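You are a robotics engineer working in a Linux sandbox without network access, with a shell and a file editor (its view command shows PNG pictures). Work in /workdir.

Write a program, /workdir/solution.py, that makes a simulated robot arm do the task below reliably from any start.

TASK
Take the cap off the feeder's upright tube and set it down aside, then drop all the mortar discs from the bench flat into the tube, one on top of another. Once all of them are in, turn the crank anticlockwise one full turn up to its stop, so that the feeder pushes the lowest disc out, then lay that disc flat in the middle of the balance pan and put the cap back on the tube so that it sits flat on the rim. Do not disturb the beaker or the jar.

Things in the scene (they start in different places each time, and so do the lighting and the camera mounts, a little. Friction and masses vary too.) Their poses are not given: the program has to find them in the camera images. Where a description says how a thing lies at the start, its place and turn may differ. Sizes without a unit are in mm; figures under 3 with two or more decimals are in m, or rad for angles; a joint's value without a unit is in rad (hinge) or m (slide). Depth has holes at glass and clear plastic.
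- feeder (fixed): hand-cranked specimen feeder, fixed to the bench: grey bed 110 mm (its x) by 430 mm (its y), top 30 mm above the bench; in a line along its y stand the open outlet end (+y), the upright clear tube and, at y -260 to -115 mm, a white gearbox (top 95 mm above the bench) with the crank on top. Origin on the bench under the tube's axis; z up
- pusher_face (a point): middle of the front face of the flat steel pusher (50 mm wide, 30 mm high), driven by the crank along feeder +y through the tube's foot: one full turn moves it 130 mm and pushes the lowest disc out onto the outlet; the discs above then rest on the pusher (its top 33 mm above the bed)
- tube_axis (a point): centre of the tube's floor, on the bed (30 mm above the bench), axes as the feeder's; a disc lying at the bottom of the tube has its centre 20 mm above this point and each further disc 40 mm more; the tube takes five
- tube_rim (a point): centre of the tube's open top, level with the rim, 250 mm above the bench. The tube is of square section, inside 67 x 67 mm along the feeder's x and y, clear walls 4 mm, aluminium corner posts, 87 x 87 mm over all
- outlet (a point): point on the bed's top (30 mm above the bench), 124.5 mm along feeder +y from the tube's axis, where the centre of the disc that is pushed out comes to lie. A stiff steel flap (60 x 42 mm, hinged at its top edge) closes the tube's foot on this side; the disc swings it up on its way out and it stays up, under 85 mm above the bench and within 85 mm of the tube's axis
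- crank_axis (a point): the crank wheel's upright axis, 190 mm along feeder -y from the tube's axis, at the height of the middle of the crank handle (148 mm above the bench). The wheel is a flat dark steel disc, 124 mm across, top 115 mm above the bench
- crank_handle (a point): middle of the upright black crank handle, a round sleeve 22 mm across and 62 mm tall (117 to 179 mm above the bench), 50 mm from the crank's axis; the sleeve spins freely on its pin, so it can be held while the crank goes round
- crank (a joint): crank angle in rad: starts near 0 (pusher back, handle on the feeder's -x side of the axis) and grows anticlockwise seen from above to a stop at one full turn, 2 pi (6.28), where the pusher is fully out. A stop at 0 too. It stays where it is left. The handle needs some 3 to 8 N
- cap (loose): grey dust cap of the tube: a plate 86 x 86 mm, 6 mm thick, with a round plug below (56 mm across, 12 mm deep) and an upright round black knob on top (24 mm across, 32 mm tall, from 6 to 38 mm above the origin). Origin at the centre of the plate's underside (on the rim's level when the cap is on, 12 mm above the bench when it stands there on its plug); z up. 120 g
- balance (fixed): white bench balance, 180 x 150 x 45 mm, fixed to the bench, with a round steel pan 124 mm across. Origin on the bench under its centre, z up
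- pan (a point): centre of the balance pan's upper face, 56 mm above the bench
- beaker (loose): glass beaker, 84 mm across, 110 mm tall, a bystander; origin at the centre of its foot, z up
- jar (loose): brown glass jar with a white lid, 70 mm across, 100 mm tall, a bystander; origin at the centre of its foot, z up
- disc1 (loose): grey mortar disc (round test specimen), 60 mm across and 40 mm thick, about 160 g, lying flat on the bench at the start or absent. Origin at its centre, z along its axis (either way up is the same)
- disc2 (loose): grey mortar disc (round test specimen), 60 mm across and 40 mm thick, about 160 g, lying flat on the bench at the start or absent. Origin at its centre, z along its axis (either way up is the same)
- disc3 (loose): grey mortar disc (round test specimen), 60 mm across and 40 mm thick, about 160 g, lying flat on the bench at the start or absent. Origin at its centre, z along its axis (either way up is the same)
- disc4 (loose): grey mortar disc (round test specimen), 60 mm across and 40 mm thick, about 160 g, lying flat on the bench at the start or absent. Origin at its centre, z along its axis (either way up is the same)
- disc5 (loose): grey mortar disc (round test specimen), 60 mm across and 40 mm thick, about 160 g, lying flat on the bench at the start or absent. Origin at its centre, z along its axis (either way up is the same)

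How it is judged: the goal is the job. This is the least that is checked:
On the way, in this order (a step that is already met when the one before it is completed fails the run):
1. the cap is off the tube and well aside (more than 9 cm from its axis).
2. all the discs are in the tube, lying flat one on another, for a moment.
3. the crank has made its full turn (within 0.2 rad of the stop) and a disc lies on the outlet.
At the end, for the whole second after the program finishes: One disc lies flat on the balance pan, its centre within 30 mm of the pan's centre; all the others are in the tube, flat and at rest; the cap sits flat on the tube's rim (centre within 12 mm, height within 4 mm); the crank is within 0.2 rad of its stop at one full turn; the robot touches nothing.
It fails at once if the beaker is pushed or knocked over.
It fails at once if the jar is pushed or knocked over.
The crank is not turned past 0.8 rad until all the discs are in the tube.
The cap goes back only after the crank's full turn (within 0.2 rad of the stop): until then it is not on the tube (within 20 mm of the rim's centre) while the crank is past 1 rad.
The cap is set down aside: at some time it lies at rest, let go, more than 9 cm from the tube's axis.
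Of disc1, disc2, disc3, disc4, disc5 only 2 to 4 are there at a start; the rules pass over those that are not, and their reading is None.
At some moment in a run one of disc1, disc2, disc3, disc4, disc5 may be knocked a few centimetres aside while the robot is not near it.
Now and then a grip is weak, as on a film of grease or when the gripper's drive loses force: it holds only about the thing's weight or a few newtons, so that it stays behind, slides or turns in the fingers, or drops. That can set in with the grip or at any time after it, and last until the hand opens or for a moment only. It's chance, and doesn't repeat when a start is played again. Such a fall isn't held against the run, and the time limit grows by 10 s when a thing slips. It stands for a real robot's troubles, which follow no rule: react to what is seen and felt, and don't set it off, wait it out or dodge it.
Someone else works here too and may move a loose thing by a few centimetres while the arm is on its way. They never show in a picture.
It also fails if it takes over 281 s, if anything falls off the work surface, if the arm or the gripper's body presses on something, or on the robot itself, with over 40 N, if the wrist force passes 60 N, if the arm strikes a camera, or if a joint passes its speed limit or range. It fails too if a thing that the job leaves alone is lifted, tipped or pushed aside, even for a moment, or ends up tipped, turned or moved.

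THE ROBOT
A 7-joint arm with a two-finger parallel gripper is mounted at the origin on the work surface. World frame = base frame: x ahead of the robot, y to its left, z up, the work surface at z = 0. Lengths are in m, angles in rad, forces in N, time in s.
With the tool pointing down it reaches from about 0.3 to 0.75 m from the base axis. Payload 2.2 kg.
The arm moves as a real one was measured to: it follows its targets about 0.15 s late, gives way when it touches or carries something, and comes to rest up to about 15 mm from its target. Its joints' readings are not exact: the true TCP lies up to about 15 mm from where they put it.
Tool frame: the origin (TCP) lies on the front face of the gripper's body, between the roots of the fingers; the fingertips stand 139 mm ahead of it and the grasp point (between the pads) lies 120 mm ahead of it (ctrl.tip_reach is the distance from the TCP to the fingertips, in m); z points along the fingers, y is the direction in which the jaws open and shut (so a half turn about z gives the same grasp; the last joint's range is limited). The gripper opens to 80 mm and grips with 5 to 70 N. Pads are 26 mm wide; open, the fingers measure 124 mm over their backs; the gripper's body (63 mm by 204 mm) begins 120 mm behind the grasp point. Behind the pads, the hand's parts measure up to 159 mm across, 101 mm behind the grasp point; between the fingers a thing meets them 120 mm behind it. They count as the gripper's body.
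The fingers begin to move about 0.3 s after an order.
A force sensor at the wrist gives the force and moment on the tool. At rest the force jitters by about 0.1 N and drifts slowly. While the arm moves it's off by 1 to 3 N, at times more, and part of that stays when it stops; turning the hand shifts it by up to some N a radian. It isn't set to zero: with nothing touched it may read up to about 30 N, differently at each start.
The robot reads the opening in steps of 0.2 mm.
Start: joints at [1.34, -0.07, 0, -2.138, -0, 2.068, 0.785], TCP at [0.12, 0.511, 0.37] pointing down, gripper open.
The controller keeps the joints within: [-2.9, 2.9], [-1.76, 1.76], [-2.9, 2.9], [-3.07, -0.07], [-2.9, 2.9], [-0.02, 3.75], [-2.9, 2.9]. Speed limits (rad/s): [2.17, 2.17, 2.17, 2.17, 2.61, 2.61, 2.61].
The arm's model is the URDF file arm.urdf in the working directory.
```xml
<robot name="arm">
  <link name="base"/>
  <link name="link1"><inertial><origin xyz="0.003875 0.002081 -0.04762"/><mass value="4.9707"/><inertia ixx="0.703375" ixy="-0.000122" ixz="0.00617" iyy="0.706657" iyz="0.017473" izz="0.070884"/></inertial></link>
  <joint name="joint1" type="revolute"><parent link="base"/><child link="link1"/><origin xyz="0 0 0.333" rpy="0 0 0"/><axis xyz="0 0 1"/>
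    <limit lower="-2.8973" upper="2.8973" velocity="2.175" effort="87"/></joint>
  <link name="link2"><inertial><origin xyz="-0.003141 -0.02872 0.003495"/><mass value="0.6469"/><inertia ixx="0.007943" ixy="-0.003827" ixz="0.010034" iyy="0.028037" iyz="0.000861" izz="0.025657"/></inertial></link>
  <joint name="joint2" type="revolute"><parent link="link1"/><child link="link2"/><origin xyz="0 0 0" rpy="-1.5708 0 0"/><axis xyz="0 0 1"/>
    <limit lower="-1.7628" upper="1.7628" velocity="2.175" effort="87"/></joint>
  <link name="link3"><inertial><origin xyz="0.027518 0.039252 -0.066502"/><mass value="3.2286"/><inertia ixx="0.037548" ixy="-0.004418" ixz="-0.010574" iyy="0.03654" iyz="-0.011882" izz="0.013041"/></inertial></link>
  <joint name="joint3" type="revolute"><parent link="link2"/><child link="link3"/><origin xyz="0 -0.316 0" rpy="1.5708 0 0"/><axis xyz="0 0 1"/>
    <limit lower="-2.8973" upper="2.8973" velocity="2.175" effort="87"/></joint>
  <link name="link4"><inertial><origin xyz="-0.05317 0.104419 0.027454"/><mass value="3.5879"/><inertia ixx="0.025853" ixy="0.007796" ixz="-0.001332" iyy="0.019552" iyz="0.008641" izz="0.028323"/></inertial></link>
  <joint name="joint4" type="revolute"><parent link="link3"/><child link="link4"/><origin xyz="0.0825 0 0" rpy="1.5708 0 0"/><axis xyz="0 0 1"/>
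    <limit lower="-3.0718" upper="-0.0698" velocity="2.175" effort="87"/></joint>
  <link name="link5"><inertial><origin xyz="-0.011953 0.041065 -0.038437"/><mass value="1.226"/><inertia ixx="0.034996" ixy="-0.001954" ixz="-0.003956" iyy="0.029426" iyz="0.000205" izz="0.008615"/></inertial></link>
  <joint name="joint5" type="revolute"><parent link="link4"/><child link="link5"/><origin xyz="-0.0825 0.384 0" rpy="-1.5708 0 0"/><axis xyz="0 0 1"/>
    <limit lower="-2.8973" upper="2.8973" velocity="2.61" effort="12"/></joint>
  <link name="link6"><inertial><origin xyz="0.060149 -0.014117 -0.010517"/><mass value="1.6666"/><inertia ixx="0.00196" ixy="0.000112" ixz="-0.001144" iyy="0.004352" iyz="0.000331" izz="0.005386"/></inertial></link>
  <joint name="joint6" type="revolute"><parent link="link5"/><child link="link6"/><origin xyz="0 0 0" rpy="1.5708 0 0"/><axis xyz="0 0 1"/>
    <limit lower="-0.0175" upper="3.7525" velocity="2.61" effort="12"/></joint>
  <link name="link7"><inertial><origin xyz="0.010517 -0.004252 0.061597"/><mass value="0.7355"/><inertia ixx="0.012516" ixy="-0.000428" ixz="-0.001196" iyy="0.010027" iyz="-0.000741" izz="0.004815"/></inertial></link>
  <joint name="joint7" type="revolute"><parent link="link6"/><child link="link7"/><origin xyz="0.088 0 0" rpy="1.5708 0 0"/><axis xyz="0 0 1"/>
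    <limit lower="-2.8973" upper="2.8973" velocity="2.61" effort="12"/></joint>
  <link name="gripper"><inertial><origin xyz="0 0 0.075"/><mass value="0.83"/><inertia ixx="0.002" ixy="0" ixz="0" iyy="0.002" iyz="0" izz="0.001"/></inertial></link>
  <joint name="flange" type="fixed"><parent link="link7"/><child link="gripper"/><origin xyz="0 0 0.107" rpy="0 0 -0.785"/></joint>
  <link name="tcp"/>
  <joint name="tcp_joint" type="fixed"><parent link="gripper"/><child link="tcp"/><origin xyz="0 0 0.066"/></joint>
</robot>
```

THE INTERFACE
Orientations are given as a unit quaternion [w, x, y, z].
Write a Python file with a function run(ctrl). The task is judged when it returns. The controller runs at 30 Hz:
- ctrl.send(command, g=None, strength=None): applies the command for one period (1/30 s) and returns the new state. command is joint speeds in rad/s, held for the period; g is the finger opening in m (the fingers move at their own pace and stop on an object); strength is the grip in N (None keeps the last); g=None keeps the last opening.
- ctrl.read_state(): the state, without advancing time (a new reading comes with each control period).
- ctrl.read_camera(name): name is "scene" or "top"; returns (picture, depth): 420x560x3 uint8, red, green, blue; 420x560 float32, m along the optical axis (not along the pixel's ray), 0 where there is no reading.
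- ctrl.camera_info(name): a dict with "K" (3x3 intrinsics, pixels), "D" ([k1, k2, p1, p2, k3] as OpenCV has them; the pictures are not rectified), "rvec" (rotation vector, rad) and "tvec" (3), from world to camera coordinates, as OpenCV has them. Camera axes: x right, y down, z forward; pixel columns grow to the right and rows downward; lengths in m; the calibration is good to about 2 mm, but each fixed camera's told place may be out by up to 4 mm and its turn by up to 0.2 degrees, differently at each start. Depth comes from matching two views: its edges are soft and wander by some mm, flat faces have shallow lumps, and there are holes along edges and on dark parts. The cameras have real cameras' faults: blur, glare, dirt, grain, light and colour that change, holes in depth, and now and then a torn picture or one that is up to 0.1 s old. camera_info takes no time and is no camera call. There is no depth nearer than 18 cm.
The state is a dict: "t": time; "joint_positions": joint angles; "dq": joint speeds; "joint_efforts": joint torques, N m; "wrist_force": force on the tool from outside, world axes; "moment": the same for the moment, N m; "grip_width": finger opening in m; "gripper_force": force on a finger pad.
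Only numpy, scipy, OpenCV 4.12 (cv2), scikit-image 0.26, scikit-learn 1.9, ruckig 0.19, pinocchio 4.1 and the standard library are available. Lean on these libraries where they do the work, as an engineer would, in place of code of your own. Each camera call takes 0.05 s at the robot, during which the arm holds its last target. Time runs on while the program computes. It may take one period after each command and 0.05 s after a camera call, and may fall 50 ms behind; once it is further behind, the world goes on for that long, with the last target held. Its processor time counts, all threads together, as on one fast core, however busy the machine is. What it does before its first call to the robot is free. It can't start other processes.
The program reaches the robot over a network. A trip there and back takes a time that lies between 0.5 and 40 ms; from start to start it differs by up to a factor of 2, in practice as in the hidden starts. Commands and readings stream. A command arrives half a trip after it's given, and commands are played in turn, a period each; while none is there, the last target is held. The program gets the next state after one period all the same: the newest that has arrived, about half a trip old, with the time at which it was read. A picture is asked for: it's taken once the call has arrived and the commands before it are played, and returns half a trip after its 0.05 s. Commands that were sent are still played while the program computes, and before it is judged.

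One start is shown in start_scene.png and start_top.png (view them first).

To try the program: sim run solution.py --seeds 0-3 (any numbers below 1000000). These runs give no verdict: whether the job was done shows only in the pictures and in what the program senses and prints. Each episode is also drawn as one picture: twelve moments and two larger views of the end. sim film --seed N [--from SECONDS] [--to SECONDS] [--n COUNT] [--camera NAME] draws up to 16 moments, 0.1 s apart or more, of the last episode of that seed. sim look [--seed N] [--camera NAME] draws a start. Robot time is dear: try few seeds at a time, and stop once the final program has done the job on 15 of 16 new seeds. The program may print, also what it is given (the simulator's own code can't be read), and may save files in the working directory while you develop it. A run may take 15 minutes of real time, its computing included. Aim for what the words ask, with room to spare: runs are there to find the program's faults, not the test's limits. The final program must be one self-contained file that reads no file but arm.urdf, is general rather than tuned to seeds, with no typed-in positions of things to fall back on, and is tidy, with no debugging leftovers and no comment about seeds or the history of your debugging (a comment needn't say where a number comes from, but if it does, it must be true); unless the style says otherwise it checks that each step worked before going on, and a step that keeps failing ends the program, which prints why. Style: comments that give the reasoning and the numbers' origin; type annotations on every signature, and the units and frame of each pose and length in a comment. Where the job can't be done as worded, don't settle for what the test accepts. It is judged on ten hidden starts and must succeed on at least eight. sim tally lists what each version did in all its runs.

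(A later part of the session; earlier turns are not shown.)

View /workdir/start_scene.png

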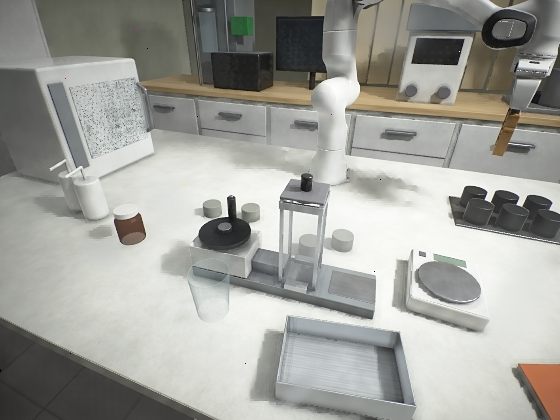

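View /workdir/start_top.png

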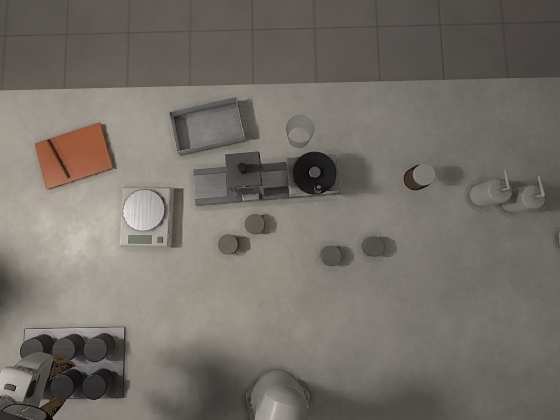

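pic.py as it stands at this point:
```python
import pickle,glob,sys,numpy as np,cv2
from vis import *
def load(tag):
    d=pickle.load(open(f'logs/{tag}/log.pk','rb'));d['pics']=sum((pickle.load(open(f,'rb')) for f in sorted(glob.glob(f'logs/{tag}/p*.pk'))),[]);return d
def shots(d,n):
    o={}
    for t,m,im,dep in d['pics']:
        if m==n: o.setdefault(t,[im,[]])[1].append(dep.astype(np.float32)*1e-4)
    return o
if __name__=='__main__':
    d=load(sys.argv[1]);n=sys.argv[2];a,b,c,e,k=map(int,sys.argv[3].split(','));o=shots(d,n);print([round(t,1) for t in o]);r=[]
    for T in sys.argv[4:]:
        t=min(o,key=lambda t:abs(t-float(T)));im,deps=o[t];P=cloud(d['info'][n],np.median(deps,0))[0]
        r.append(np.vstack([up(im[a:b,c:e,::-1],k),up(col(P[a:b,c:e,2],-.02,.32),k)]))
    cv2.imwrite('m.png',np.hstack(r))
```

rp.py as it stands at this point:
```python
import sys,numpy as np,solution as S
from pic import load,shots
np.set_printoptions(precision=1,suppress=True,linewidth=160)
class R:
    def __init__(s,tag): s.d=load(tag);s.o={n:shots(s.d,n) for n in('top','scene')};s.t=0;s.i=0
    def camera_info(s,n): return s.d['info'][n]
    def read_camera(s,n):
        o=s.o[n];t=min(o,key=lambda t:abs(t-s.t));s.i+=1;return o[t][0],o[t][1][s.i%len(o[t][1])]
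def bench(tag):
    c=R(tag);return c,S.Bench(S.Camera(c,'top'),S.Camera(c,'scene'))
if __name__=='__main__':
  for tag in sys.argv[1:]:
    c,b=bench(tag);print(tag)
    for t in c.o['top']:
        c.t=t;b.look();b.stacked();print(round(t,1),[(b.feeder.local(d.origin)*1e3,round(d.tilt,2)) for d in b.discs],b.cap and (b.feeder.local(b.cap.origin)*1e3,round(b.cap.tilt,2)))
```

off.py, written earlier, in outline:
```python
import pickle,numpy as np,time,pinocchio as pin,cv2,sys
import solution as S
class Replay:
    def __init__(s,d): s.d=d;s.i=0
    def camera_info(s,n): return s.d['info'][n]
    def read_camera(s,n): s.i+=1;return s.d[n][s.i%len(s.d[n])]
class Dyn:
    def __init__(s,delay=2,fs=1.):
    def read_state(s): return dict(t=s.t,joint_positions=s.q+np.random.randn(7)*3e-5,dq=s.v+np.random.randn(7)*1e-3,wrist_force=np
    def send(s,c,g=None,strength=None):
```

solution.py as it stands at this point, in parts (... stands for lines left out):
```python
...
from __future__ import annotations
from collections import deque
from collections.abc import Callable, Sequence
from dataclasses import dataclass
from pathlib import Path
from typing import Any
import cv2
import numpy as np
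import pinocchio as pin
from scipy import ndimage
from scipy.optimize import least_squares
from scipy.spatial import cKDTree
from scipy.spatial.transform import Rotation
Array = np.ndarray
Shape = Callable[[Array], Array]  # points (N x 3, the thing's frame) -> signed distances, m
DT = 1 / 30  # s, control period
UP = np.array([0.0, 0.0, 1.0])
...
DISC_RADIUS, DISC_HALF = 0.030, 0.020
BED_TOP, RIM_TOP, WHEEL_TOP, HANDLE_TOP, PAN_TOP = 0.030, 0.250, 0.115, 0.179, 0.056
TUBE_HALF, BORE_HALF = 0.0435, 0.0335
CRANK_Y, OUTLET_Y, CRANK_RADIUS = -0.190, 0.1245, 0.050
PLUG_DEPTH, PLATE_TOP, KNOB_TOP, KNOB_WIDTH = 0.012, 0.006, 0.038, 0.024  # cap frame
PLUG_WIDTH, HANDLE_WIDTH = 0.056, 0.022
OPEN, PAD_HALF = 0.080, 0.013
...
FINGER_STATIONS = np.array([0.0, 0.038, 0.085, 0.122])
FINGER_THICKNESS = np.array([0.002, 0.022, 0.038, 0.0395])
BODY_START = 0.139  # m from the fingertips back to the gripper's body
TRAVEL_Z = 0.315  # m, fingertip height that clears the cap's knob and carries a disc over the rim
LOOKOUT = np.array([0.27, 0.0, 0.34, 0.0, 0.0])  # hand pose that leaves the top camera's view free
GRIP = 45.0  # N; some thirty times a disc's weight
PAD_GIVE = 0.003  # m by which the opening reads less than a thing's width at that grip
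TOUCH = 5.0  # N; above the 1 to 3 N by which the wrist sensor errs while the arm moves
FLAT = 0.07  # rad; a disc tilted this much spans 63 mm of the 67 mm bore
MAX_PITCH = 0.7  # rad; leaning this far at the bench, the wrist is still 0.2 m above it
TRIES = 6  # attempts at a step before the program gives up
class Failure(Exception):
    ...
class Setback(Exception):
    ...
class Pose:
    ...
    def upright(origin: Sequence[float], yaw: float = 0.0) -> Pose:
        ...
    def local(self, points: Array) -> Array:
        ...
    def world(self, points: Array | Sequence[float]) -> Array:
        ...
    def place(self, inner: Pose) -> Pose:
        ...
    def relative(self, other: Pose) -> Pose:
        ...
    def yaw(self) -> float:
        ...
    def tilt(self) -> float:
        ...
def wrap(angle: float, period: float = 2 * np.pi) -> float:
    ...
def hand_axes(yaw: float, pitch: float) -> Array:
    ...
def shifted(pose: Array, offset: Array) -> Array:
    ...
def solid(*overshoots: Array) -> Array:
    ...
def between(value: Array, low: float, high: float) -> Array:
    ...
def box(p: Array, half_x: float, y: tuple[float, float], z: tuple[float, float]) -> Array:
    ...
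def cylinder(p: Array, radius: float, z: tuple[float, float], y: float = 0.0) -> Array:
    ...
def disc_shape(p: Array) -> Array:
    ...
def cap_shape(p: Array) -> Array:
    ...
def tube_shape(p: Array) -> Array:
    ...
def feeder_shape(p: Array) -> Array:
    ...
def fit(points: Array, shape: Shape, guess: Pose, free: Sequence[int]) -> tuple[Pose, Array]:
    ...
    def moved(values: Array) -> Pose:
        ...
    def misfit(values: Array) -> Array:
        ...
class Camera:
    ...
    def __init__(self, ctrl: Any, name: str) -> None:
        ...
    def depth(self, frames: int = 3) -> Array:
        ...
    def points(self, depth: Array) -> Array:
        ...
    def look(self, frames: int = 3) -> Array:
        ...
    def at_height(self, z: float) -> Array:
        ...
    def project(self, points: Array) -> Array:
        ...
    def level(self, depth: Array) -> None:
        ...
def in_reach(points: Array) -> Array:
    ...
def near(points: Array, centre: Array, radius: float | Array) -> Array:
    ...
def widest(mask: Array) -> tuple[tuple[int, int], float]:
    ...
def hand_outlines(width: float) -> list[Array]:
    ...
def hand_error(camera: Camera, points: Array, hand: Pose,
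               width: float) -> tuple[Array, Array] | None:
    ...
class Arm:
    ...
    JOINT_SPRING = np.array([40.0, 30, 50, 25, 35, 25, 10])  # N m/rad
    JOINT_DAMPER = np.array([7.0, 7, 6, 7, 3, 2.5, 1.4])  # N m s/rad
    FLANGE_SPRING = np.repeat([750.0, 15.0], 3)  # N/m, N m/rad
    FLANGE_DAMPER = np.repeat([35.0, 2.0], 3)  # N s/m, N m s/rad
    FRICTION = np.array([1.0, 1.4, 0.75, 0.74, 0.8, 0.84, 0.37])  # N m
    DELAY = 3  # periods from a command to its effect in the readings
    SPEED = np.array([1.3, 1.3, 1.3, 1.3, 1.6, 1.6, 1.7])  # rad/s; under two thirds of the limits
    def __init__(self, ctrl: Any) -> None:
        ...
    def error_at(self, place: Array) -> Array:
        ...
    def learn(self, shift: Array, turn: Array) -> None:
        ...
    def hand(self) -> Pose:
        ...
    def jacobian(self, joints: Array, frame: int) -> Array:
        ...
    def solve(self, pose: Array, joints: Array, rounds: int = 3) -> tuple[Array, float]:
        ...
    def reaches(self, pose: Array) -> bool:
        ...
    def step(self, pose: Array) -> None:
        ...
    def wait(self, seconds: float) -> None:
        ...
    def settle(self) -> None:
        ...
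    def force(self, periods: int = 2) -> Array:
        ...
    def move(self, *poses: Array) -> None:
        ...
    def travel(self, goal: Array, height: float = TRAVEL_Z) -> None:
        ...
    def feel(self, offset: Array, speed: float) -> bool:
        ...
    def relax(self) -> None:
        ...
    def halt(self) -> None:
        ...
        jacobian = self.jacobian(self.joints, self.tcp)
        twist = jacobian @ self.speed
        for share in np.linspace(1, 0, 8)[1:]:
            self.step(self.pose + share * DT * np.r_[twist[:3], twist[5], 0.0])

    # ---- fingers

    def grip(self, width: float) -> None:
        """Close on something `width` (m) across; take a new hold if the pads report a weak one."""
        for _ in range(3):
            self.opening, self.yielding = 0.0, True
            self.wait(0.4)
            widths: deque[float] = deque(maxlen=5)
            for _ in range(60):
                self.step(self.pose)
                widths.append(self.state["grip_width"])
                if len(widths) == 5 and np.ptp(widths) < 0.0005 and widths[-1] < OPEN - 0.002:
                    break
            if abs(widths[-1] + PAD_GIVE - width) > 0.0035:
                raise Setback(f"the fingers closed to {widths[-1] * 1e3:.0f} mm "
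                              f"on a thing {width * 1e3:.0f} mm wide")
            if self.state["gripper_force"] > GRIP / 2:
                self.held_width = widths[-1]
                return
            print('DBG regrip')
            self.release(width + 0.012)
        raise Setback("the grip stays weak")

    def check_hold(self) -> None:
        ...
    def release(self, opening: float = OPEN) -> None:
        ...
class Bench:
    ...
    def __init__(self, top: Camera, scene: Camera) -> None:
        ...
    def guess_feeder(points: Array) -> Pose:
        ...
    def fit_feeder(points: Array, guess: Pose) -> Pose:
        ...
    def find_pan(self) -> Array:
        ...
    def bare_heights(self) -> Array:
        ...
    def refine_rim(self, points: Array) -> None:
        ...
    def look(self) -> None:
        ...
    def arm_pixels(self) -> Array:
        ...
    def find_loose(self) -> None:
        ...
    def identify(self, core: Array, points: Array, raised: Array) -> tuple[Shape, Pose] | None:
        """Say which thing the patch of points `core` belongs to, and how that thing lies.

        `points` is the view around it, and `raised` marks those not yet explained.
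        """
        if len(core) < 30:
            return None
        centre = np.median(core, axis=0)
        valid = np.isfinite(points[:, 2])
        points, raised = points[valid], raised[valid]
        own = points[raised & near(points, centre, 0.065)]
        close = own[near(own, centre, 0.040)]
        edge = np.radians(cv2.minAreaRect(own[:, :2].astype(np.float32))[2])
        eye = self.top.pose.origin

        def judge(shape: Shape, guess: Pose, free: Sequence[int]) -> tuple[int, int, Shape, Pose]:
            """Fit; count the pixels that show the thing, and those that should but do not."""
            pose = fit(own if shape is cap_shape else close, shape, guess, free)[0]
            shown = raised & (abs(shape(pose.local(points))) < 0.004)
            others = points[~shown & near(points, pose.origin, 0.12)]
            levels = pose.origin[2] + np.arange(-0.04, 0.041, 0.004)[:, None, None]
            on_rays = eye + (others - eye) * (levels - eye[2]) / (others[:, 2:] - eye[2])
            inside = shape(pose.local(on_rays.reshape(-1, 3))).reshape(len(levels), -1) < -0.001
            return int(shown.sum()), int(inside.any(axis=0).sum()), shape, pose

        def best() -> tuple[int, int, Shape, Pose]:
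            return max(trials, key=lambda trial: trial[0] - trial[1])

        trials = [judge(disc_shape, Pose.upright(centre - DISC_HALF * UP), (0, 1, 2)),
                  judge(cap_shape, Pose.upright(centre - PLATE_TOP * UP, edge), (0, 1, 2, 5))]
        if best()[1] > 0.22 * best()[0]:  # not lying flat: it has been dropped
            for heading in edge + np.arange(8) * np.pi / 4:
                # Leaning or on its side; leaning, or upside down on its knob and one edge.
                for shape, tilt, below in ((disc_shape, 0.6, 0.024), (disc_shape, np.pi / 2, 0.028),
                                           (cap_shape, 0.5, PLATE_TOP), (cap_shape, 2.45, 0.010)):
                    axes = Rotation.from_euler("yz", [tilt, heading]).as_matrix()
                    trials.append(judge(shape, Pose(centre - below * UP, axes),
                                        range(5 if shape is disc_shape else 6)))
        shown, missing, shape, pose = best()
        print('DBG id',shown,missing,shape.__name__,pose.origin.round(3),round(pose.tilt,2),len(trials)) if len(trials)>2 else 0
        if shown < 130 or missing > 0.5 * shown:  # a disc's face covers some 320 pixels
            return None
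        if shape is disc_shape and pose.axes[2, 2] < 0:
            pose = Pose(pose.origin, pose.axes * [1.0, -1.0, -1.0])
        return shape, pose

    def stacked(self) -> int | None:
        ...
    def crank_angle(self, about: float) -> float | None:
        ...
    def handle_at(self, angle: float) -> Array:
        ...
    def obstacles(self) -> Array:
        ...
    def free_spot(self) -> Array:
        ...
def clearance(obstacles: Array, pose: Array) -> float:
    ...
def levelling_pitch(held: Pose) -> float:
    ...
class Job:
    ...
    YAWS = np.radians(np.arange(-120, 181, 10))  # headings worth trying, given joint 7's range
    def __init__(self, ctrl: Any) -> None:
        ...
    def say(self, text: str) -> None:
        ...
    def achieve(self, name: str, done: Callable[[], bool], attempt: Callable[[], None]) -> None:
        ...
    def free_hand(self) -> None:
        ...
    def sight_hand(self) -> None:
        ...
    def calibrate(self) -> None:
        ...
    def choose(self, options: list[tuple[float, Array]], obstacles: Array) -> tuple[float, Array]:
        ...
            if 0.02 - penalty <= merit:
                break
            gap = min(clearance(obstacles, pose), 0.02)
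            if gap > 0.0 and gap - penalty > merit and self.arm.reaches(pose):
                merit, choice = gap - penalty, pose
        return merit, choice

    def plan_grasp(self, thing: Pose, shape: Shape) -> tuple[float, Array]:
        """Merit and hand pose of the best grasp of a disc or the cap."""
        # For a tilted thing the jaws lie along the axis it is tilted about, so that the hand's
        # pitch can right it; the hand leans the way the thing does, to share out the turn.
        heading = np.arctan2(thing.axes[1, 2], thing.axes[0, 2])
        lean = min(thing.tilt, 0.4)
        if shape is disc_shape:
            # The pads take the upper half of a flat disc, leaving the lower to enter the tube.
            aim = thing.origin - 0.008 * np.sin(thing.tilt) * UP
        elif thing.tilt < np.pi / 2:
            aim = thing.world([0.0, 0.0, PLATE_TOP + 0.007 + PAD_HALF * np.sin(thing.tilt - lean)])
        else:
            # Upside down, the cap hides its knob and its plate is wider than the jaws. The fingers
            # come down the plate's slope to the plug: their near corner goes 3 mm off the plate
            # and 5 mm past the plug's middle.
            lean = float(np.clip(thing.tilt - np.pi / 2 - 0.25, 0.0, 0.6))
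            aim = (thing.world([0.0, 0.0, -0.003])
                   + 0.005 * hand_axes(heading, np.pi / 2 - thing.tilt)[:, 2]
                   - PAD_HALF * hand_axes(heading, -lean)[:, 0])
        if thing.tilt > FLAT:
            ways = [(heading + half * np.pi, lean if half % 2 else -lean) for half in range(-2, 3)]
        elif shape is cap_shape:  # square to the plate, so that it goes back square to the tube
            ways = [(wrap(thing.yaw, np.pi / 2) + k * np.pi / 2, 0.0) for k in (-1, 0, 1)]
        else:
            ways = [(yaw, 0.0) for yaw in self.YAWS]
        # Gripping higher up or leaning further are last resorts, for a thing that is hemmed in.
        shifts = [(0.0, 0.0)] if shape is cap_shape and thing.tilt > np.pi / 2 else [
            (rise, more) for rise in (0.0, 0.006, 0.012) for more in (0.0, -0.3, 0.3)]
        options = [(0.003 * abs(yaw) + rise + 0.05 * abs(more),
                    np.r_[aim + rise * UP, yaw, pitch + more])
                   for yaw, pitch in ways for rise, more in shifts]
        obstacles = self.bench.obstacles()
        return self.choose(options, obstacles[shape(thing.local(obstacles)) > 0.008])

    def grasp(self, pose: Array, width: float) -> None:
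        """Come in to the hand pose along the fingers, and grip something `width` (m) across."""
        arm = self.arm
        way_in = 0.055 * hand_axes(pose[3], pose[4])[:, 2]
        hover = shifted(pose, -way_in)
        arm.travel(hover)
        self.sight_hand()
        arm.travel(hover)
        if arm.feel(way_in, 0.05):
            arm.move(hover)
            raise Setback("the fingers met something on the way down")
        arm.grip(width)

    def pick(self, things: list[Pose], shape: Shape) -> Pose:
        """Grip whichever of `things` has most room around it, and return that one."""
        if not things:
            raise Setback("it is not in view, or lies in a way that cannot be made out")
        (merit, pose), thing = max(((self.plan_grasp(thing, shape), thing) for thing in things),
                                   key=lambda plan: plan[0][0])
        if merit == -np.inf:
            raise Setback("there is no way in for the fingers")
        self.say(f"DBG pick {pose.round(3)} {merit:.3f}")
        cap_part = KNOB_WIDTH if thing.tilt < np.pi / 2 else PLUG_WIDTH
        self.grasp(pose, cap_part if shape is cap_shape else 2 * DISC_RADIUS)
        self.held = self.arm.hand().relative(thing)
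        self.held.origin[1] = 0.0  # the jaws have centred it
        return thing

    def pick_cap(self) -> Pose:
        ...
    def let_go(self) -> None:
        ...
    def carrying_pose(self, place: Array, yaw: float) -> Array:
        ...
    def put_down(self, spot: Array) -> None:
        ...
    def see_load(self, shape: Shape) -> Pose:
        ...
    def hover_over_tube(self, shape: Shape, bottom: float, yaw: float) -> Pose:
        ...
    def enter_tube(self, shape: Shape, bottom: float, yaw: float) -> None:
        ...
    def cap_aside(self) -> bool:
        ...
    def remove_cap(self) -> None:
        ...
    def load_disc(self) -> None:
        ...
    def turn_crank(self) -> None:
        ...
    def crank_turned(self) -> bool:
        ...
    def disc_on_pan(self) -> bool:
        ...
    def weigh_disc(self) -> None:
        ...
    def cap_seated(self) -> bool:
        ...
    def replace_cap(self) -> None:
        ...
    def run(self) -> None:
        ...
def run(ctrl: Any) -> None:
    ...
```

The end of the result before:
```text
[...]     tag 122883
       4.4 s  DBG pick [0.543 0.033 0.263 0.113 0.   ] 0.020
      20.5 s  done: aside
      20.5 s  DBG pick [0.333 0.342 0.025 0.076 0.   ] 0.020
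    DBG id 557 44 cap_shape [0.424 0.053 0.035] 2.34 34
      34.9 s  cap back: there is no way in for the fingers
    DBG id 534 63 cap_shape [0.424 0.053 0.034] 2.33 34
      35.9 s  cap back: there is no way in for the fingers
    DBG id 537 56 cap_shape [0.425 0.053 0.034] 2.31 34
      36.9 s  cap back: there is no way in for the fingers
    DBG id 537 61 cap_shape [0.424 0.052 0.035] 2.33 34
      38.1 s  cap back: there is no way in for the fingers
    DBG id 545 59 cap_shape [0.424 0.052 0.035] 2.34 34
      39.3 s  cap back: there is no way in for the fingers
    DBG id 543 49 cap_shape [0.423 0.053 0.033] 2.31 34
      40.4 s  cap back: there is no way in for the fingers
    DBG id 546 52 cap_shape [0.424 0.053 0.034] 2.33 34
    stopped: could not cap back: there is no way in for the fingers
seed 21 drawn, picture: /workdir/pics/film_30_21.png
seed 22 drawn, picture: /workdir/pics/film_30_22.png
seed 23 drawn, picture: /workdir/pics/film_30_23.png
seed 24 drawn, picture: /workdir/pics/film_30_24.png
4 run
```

```bash
cd /workdir; i=0; for a in "121816 36.6" "120624 36" "125738 33" "122883 35"; do set -- $a; python3 pic.py $1 top 140,290,190,320,3 $2 >/dev/null; cp m.png t$i.png; i=$((i+1)); done; python3 -c "
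import cv2,numpy as np
cv2.imwrite('m.png',np.hstack([cv2.imread(f't{i}.png') for i in range(4)]))"
cat > pg.py <<'E'
import sys,numpy as np,solution as S
from rp import bench
from off import Dyn
np.set_printoptions(precision=3,suppress=True)
for tag,t in (('120624',36),('122883',35)):
    c,b=bench(tag);c.t=t;b.look();j=S.Job.__new__(S.Job);j.bench=b;j.arm=S.Arm(Dyn())
    ch=j.choose
    def choose(o,ob):
        for p,pose in o:print(pose,round(S.clearance(ob[S.near(ob,pose,.13+ob[:,2])],pose),3),j.arm.reaches(pose))
        return ch(o,ob)
    j.choose=choose;print(b.feeder.local(b.cap.origin),b.cap.axes[:,2]);print(j.plan_grasp(b.cap,S.cap_shape))
E
python3 pg.py | grep -v DBG
```

View /workdir/m.png

```text
[-0.119  0.015  0.034] [ 0.701 -0.012 -0.713]
[ 0.507  0.003  0.039 -6.3   -0.544] -0.111 False
[ 0.507  0.003  0.039 -3.159  0.544] -0.111 False
[ 0.507  0.003  0.039 -0.017 -0.544] -0.111 True
[0.507 0.003 0.039 3.124 0.544] -0.111 True
[ 0.507  0.003  0.039  6.266 -0.544] -0.111 False
(-inf, array([ 0.507,  0.003,  0.039, -6.3  , -0.544]))
[-0.118  0.021  0.035] [ 0.718 -0.013 -0.696]
[ 0.408  0.054  0.04  -6.301 -0.52 ] -0.115 False
[ 0.408  0.054  0.04  -3.159  0.52 ] -0.115 False
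[ 0.408  0.054  0.04  -0.018 -0.52 ] -0.115 True
[0.408 0.054 0.04  3.124 0.52 ] -0.115 True
[ 0.408  0.054  0.04   6.266 -0.52 ] -0.115 False
(-inf, array([ 0.408,  0.054,  0.04 , -6.301, -0.52 ]))
```

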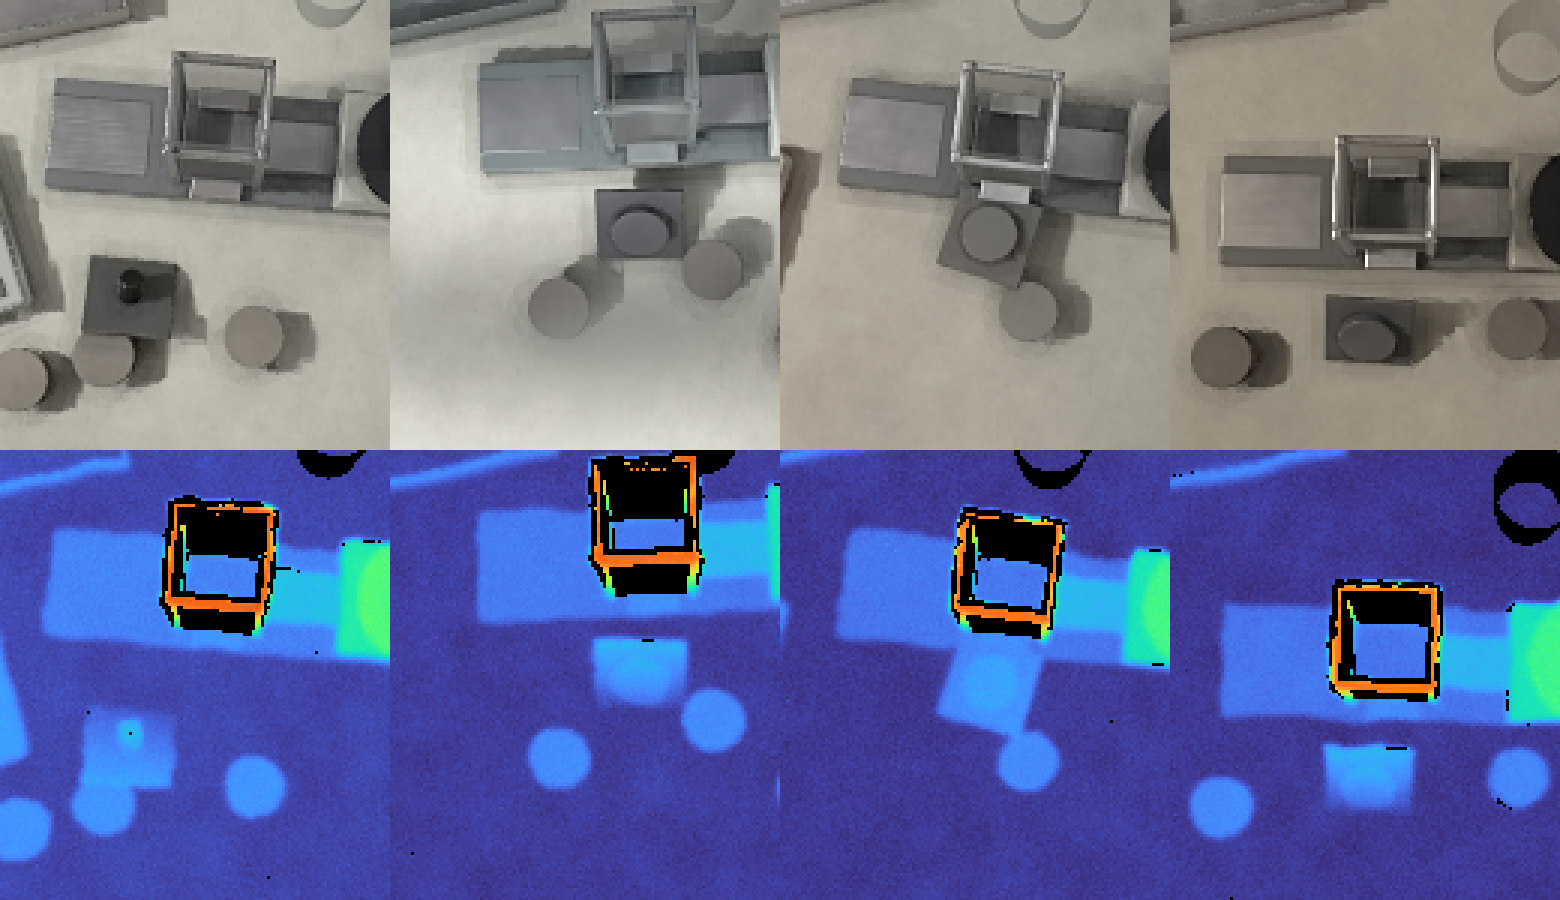

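```bash
cd /workdir; python3 - <<'E'
s=open('solution.py').read()
def rep(a,b):
    global s
    assert s.count(a)==1,(s.count(a),a)
    s=s.replace(a,b)
def between(a,b,new):
    global s
    i=s.index(a);j=s.index(b,i);s=s[:i]+new+s[j:]
rep('''                  judge(cap_shape, Pose.upright(centre - PLATE_TOP * UP, edge), (0, 1, 2, 5))]
''','''                  judge(cap_shape, Pose.upright(centre - PLATE_TOP * UP, edge), (0, 1, 2, 5)),
                  # Standing on its knob, the cap shows a plug that could pass for a disc.
                  judge(cap_shape, Pose(centre - PLUG_DEPTH * UP, hand_axes(edge, 0.0)), range(6))]
''')
rep("if len(trials)>2 else 0","if len(trials)>3 or pose.tilt>.1 else 0")
between("    def plan_grasp","    def grasp(self",'''    def plan_grasp(self, thing: Pose, shape: Shape) -> tuple[float, Array]:
        """Merit and hand pose of the best grasp of a disc or the cap."""
        # For a tilted thing the jaws lie along the axis it is tilted about, so that the hand's
        # pitch can right it; the hand leans the way the thing does, to share out the turn.
        heading = np.arctan2(thing.axes[1, 2], thing.axes[0, 2])
        if thing.tilt > FLAT:
            ways = [(heading + half * np.pi, 1 if half % 2 else -1) for half in range(-2, 3)]
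        elif shape is cap_shape:  # square to the plate, so that it goes back square to the tube
            ways = [(wrap(thing.yaw, np.pi / 2) + k * np.pi / 2, 1) for k in (-1, 0, 1)]
        else:
            ways = [(yaw, 1) for yaw in self.YAWS]
        holds = []  # (penalty, fingertips in the world, lean of the hand)
        if shape is cap_shape and thing.tilt > np.pi / 2:
            # Upside down, the cap hides its knob and its plate is wider than the jaws. The fingers
            # come down the plate's slope to the plug: their near corner goes 3 mm off the plate
            # and 5 mm past the plug's middle. With too little lean, righting takes a second go.
            corner = (thing.world([0.0, 0.0, -0.003])
                      + 0.005 * hand_axes(heading, np.pi / 2 - thing.tilt)[:, 2])
            most = np.clip(thing.tilt - np.pi / 2 - 0.25, 0.0, 0.6)
            for lean in (most, most / 2, 0.0, -0.25):
                holds.append((0.05 * (most - lean),
                              corner - PAD_HALF * hand_axes(heading, -lean)[:, 0], lean))
        else:
            lean = min(thing.tilt, 0.4)
            # The pads take the upper half of a flat disc, leaving the lower to enter the tube.
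            aim = (thing.origin - 0.008 * np.sin(thing.tilt) * UP if shape is disc_shape
                   else thing.world([0.0, 0.0, PLATE_TOP + 0.007]))
            # Gripping higher or leaning otherwise are last resorts, for a thing that is hemmed in.
            for rise in (0.0, 0.006, 0.012):
                for more in (0.0, -0.3, 0.3):
                    holds.append((rise + 0.05 * abs(more), aim + rise * UP, lean + more))
        options = [(penalty + 0.003 * abs(yaw), np.r_[tips, yaw, sign * lean])
                   for yaw, sign in ways for penalty, tips, lean in holds]
        obstacles = self.bench.obstacles()
        return self.choose(options, obstacles[shape(thing.local(obstacles)) > 0.008])

''')
open('solution.py','w').write(s)
E
cat solution.py fault2.txt wrap.txt > devf.py; sim run devf.py --seeds 22-24 | grep -v -E 'DBG (hand|learn|stack|crank seen)'
```

```text
seed 22: ran (91.96 s, 1.96 s of it while the program computed)
  peaks (forces smoothed over 0.04 s; joint_speed as a share of its limit): {'wrist_N': 10.79, 'joint_speed': 0.63}
  printed:
    tag 120624
       5.8 s  DBG pick [ 0.643 -0.008  0.263 -0.004  0.   ] 0.020
      21.3 s  done: aside
      21.3 s  DBG pick [ 0.333  0.203  0.026 -0.027  0.   ] 0.020
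    DBG id 618 67 cap_shape [0.527 0.003 0.034] 2.36 3
      36.2 s  DBG pick [ 0.508  0.001  0.032  0.1   -0.   ] -0.025
      42.3 s  cap back: the fingers closed to 49 mm on a thing 56 mm wide
    DBG id 603 68 cap_shape [0.527 0.004 0.034] 2.35 3
      45.8 s  DBG pick [ 0.508  0.003  0.033  0.063 -0.   ] -0.024
      51.1 s  cap back: the fingers closed to 49 mm on a thing 56 mm wide
    DBG id 593 63 cap_shape [0.528 0.005 0.034] 2.34 3
      54.5 s  DBG pick [ 0.509  0.004  0.032  0.076 -0.   ] -0.021
      60.4 s  cap back: the fingers closed to 49 mm on a thing 56 mm wide
    DBG id 602 66 cap_shape [0.528 0.007 0.034] 2.34 3
      63.9 s  DBG pick [ 0.509  0.006  0.033  0.047 -0.   ] -0.019
      69.2 s  cap back: the fingers closed to 49 mm on a thing 56 mm wide
    DBG id 609 51 cap_shape [0.529 0.006 0.034] 2.35 3
      72.6 s  DBG pick [ 0.51   0.005  0.032  0.047 -0.   ] -0.020
      77.9 s  cap back: the fingers closed to 49 mm on a thing 56 mm wide
    DBG id 608 57 cap_shape [0.529 0.007 0.034] 2.37 3
      81.3 s  DBG pick [ 0.51   0.006  0.033  0.055 -0.   ] -0.021
      86.7 s  cap back: the fingers closed to 49 mm on a thing 56 mm wide
    DBG id 609 57 cap_shape [0.529 0.007 0.034] 2.35 3
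    stopped: could not cap back: the fingers closed to 49 mm on a thing 56 mm wide
seed 23: ran (96.17 s, 1.24 s of it while the program computed)
  peaks (forces smoothed over 0.04 s; joint_speed as a share of its limit): {'wrist_N': 9.82, 'joint_speed': 0.65}; upsets: ['disc3 knocked at 34.0 s', 'disc1 was moved 27 mm at 36.6 s']
  printed:
    tag 125738
       4.7 s  DBG pick [ 0.584  0.009  0.263 -0.291  0.   ] 0.019
      20.6 s  done: aside
      20.6 s  DBG pick [ 0.367  0.135  0.025 -0.159  0.   ] 0.020
    DBG id 559 58 cap_shape [0.48  0.017 0.034] 2.36 3
      34.6 s  DBG pick [0.469 0.002 0.03  0.911 0.25 ] -0.025
      41.3 s  cap back: the fingers closed to 46 mm on a thing 56 mm wide
    DBG id 555 54 cap_shape [0.483 0.017 0.035] 2.37 3
      45.0 s  DBG pick [0.472 0.003 0.031 0.942 0.25 ] -0.030
      52.0 s  cap back: the fingers closed to 47 mm on a thing 56 mm wide
    DBG id 564 46 cap_shape [0.484 0.016 0.035] 2.37 3
      55.7 s  DBG pick [0.474 0.    0.03  0.981 0.25 ] -0.033
      61.4 s  cap back: the fingers closed to 47 mm on a thing 56 mm wide
    DBG id 544 54 cap_shape [0.485 0.015 0.034] 2.34 3
      65.1 s  DBG pick [0.475 0.    0.03  0.989 0.25 ] -0.033
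      71.3 s  cap back: the fingers closed to 47 mm on a thing 56 mm wide
    DBG id 554 45 cap_shape [0.487 0.015 0.035] 2.35 3
      75.0 s  DBG pick [ 0.477 -0.001  0.03   1.025  0.25 ] -0.037
      81.3 s  cap back: the fingers closed to 48 mm on a thing 56 mm wide
    DBG id 561 53 cap_shape [0.487 0.014 0.035] 2.37 3
      85.0 s  DBG pick [ 0.478 -0.001  0.03   1.037  0.25 ] -0.040
      90.7 s  cap back: the fingers closed to 48 mm on a thing 56 mm wide
    DBG id 541 65 cap_shape [0.488 0.013 0.034] 2.35 3
    stopped: could not cap back: the fingers closed to 48 mm on a thing 56 mm wide
seed 24: ran (29.52 s, 0.42 s of it while the program computed)
  peaks (forces smoothed over 0.04 s; joint_speed as a share of its limit): {'wrist_N': 9.55, 'joint_speed': 0.6}
  printed:
    tag 122883
       4.2 s  DBG pick [ 0.542  0.034  0.263 -0.133  0.   ] 0.020
      20.4 s  done: aside
      20.4 s  DBG pick [ 0.325  0.342  0.025 -0.035  0.   ] 0.020
    DBG weak True 27.4833 18.733398914337158 [ 0.3247  0.3419  0.0255 -0.0346  0.    ]
    stopped: it slipped out of the fingers
seed 22 drawn, picture: /workdir/pics/film_33_22.png
seed 23 drawn, picture: /workdir/pics/film_33_23.png
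seed 24 drawn, picture: /workdir/pics/film_33_24.png
3 run
```

```bash
cd /workdir; python3 - <<'E'
s=open('solution.py').read()
def rep(a,b):
    global s
    assert s.count(a)==1,(s.count(a),a)
    s=s.replace(a,b)
rep('''    def grip(self, width: float) -> None:
        """Close on something `width` (m) across; take a new hold if the pads report a weak one."""''','''    def grip(self, width: float, slack: float) -> None:
        """Close on something `width` +- `slack` (m) across; take a new hold if it feels weak."""''')
rep("- width) > 0.0035:","- width) > slack:")
rep("def grasp(self, pose: Array, width: float) -> None:","def grasp(self, pose: Array, width: float, slack: float = 0.0035) -> None:")
rep("arm.grip(width)","arm.grip(width, slack)")
rep('''        cap_part = KNOB_WIDTH if thing.tilt < np.pi / 2 else PLUG_WIDTH
        self.grasp(pose, cap_part if shape is cap_shape else 2 * DISC_RADIUS)
''','''        if shape is disc_shape:
            self.grasp(pose, 2 * DISC_RADIUS)
        elif thing.tilt < np.pi / 2:
            self.grasp(pose, KNOB_WIDTH)
        else:
            self.grasp(pose, PLUG_WIDTH, slack=0.010)  # only the pads' corners bear on the plug
''')
open('solution.py','w').write(s)
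E
sed -i "s/def grasp(self,pose,width):/def grasp(self,pose,width,slack=.0035):/; s/super().grasp(pose,width)$/super().grasp(pose,width,slack)/" fault.txt
cat solution.py fault2.txt wrap.txt > devf.py; sim run devf.py --seeds 22-24 | grep -v -E 'DBG (hand|learn|stack|crank seen)'
```

```text
seed 22: ran (71.74 s, 2.24 s of it while the program computed)
  peaks (forces smoothed over 0.04 s; joint_speed as a share of its limit): {'wrist_N': 10.48, 'joint_speed': 0.54}
  printed:
    tag 120624
       5.7 s  DBG pick [ 0.643 -0.008  0.263 -0.004  0.   ] 0.020
    DBG weak True 15.3917 27.31077365577221 [0.3395 0.21   0.0219 0.     0.0026]
    DBG weak False 17.025 0.5497938548910497 [0.3398 0.2094 0.015  0.     0.0026]
      21.5 s  done: aside
      21.5 s  DBG pick [ 0.334  0.204  0.025 -0.025  0.   ] 0.020
    DBG id 731 74 cap_shape [0.483 0.002 0.023] 0.38 35
    DBG id 305 73 disc_shape [ 0.482 -0.067  0.02 ] 0.0 35
      35.6 s  DBG pick [ 0.483  0.007  0.035  1.601 -0.377] 0.008
      53.1 s  DBG pick [0.352 0.209 0.026 0.499 0.   ] 0.019
      63.6 s  DBG held [-1.   0.5 10.5] rim [-0.7 -0.8 32.4] tilt [-0.9 -0.6] n 537 0.97
      65.7 s  DBG enter True 11.8 F [-1.2  0.   3. ]
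      70.0 s  done: cap back
seed 23: ran (94.27 s, 1.38 s of it while the program computed)
  peaks (forces smoothed over 0.04 s; joint_speed as a share of its limit): {'wrist_N': 13.2, 'joint_speed': 0.65}; upsets: ['disc3 knocked at 34.0 s', 'disc1 was moved 27 mm at 35.8 s']
  printed:
    tag 125738
       4.8 s  DBG pick [0.585 0.009 0.263 0.045 0.   ] 0.020
    DBG weak True 13.1 25.12549616396427 [ 0.37    0.15    0.0436  0.     -0.    ]
    DBG weak False 13.2333 32.773833721876144 [ 0.37    0.15    0.0403  0.     -0.    ]
      19.4 s  done: aside
      19.4 s  DBG pick [ 0.364  0.148  0.025 -0.156  0.   ] 0.020
    DBG regrip
    DBG id 545 71 cap_shape [0.469 0.006 0.035] 2.4 3
      34.2 s  DBG pick [ 0.451 -0.     0.034  0.344 -0.   ] -0.010
      40.3 s  cap back: the fingers closed to 41 mm on a thing 56 mm wide
    DBG id 539 71 cap_shape [0.47  0.006 0.034] 2.37 3
      43.7 s  DBG pick [ 0.453 -0.001  0.033  0.371 -0.   ] -0.010
      48.9 s  cap back: the fingers closed to 43 mm on a thing 56 mm wide
    DBG id 539 72 cap_shape [0.47  0.005 0.034] 2.38 3
      52.3 s  DBG pick [ 0.453 -0.001  0.033  0.354 -0.   ] -0.009
      57.5 s  cap back: the fingers closed to 41 mm on a thing 56 mm wide
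    DBG id 536 56 cap_shape [ 0.49  -0.005  0.035] 2.35 3
      61.2 s  DBG pick [ 0.474 -0.014  0.03   0.544  0.25 ] -0.021
      67.7 s  cap back: the fingers closed to 38 mm on a thing 56 mm wide
    DBG id 534 81 cap_shape [ 0.491 -0.007  0.035] 2.37 3
      71.3 s  DBG pick [ 0.476 -0.017  0.031  0.594  0.25 ] -0.022
      78.3 s  cap back: the fingers closed to 0 mm on a thing 56 mm wide
    DBG id 508 84 cap_shape [ 0.497 -0.015  0.034] 2.37 3
      82.3 s  DBG pick [ 0.482 -0.026  0.029  0.639  0.25 ] -0.030
      89.0 s  cap back: the fingers closed to 40 mm on a thing 56 mm wide
    DBG id 493 102 cap_shape [ 0.498 -0.013  0.036] 2.38 3
    stopped: could not cap back: the fingers closed to 40 mm on a thing 56 mm wide
seed 24: ran (103.86 s, 1.07 s of it while the program computed)
  peaks (forces smoothed over 0.04 s; joint_speed as a share of its limit): {'wrist_N': 7.24, 'joint_speed': 0.7}; upsets: ['disc3 knocked at 30.7 s', 'disc1 was moved 35 mm at 36.3 s']
  printed:
    tag 122883
       4.3 s  DBG pick [ 0.542  0.034  0.263 -0.133  0.   ] 0.020
    DBG weak True 11.9417 16.112505868077278 [ 0.3301  0.35    0.0632 -0.1745  0.0007]
    DBG weak False 12.0417 45.030617415905 [ 0.3301  0.35    0.0529 -0.1745  0.0007]
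      20.3 s  done: aside
      20.3 s  DBG pick [0.325 0.342 0.025 0.032 0.   ] 0.020
    DBG id 573 36 cap_shape [0.422 0.041 0.034] 2.34 3
      34.6 s  DBG pick [ 0.404  0.038  0.033  0.182 -0.   ] -0.006
    DBG id 687 77 cap_shape [0.346 0.368 0.034] 2.36 3
      57.7 s  DBG pick [ 0.337  0.354  0.039  1.035 -0.536] 0.016
      83.3 s  DBG pick [ 0.443 -0.413  0.025  1.013  0.   ] 0.017
      95.7 s  DBG held [-1.5 -0.5 10.5] rim [-1.   0.3 33.1] tilt [ 0.2 -0.6] n 449 0.96
      98.5 s  DBG enter True 11.9 F [-2.2  0.7  4.5]
     102.1 s  done: cap back
seed 22 drawn, picture: /workdir/pics/film_36_22.png
seed 23 drawn, picture: /workdir/pics/film_36_23.png
seed 24 drawn, picture: /workdir/pics/film_36_24.png
3 run
```

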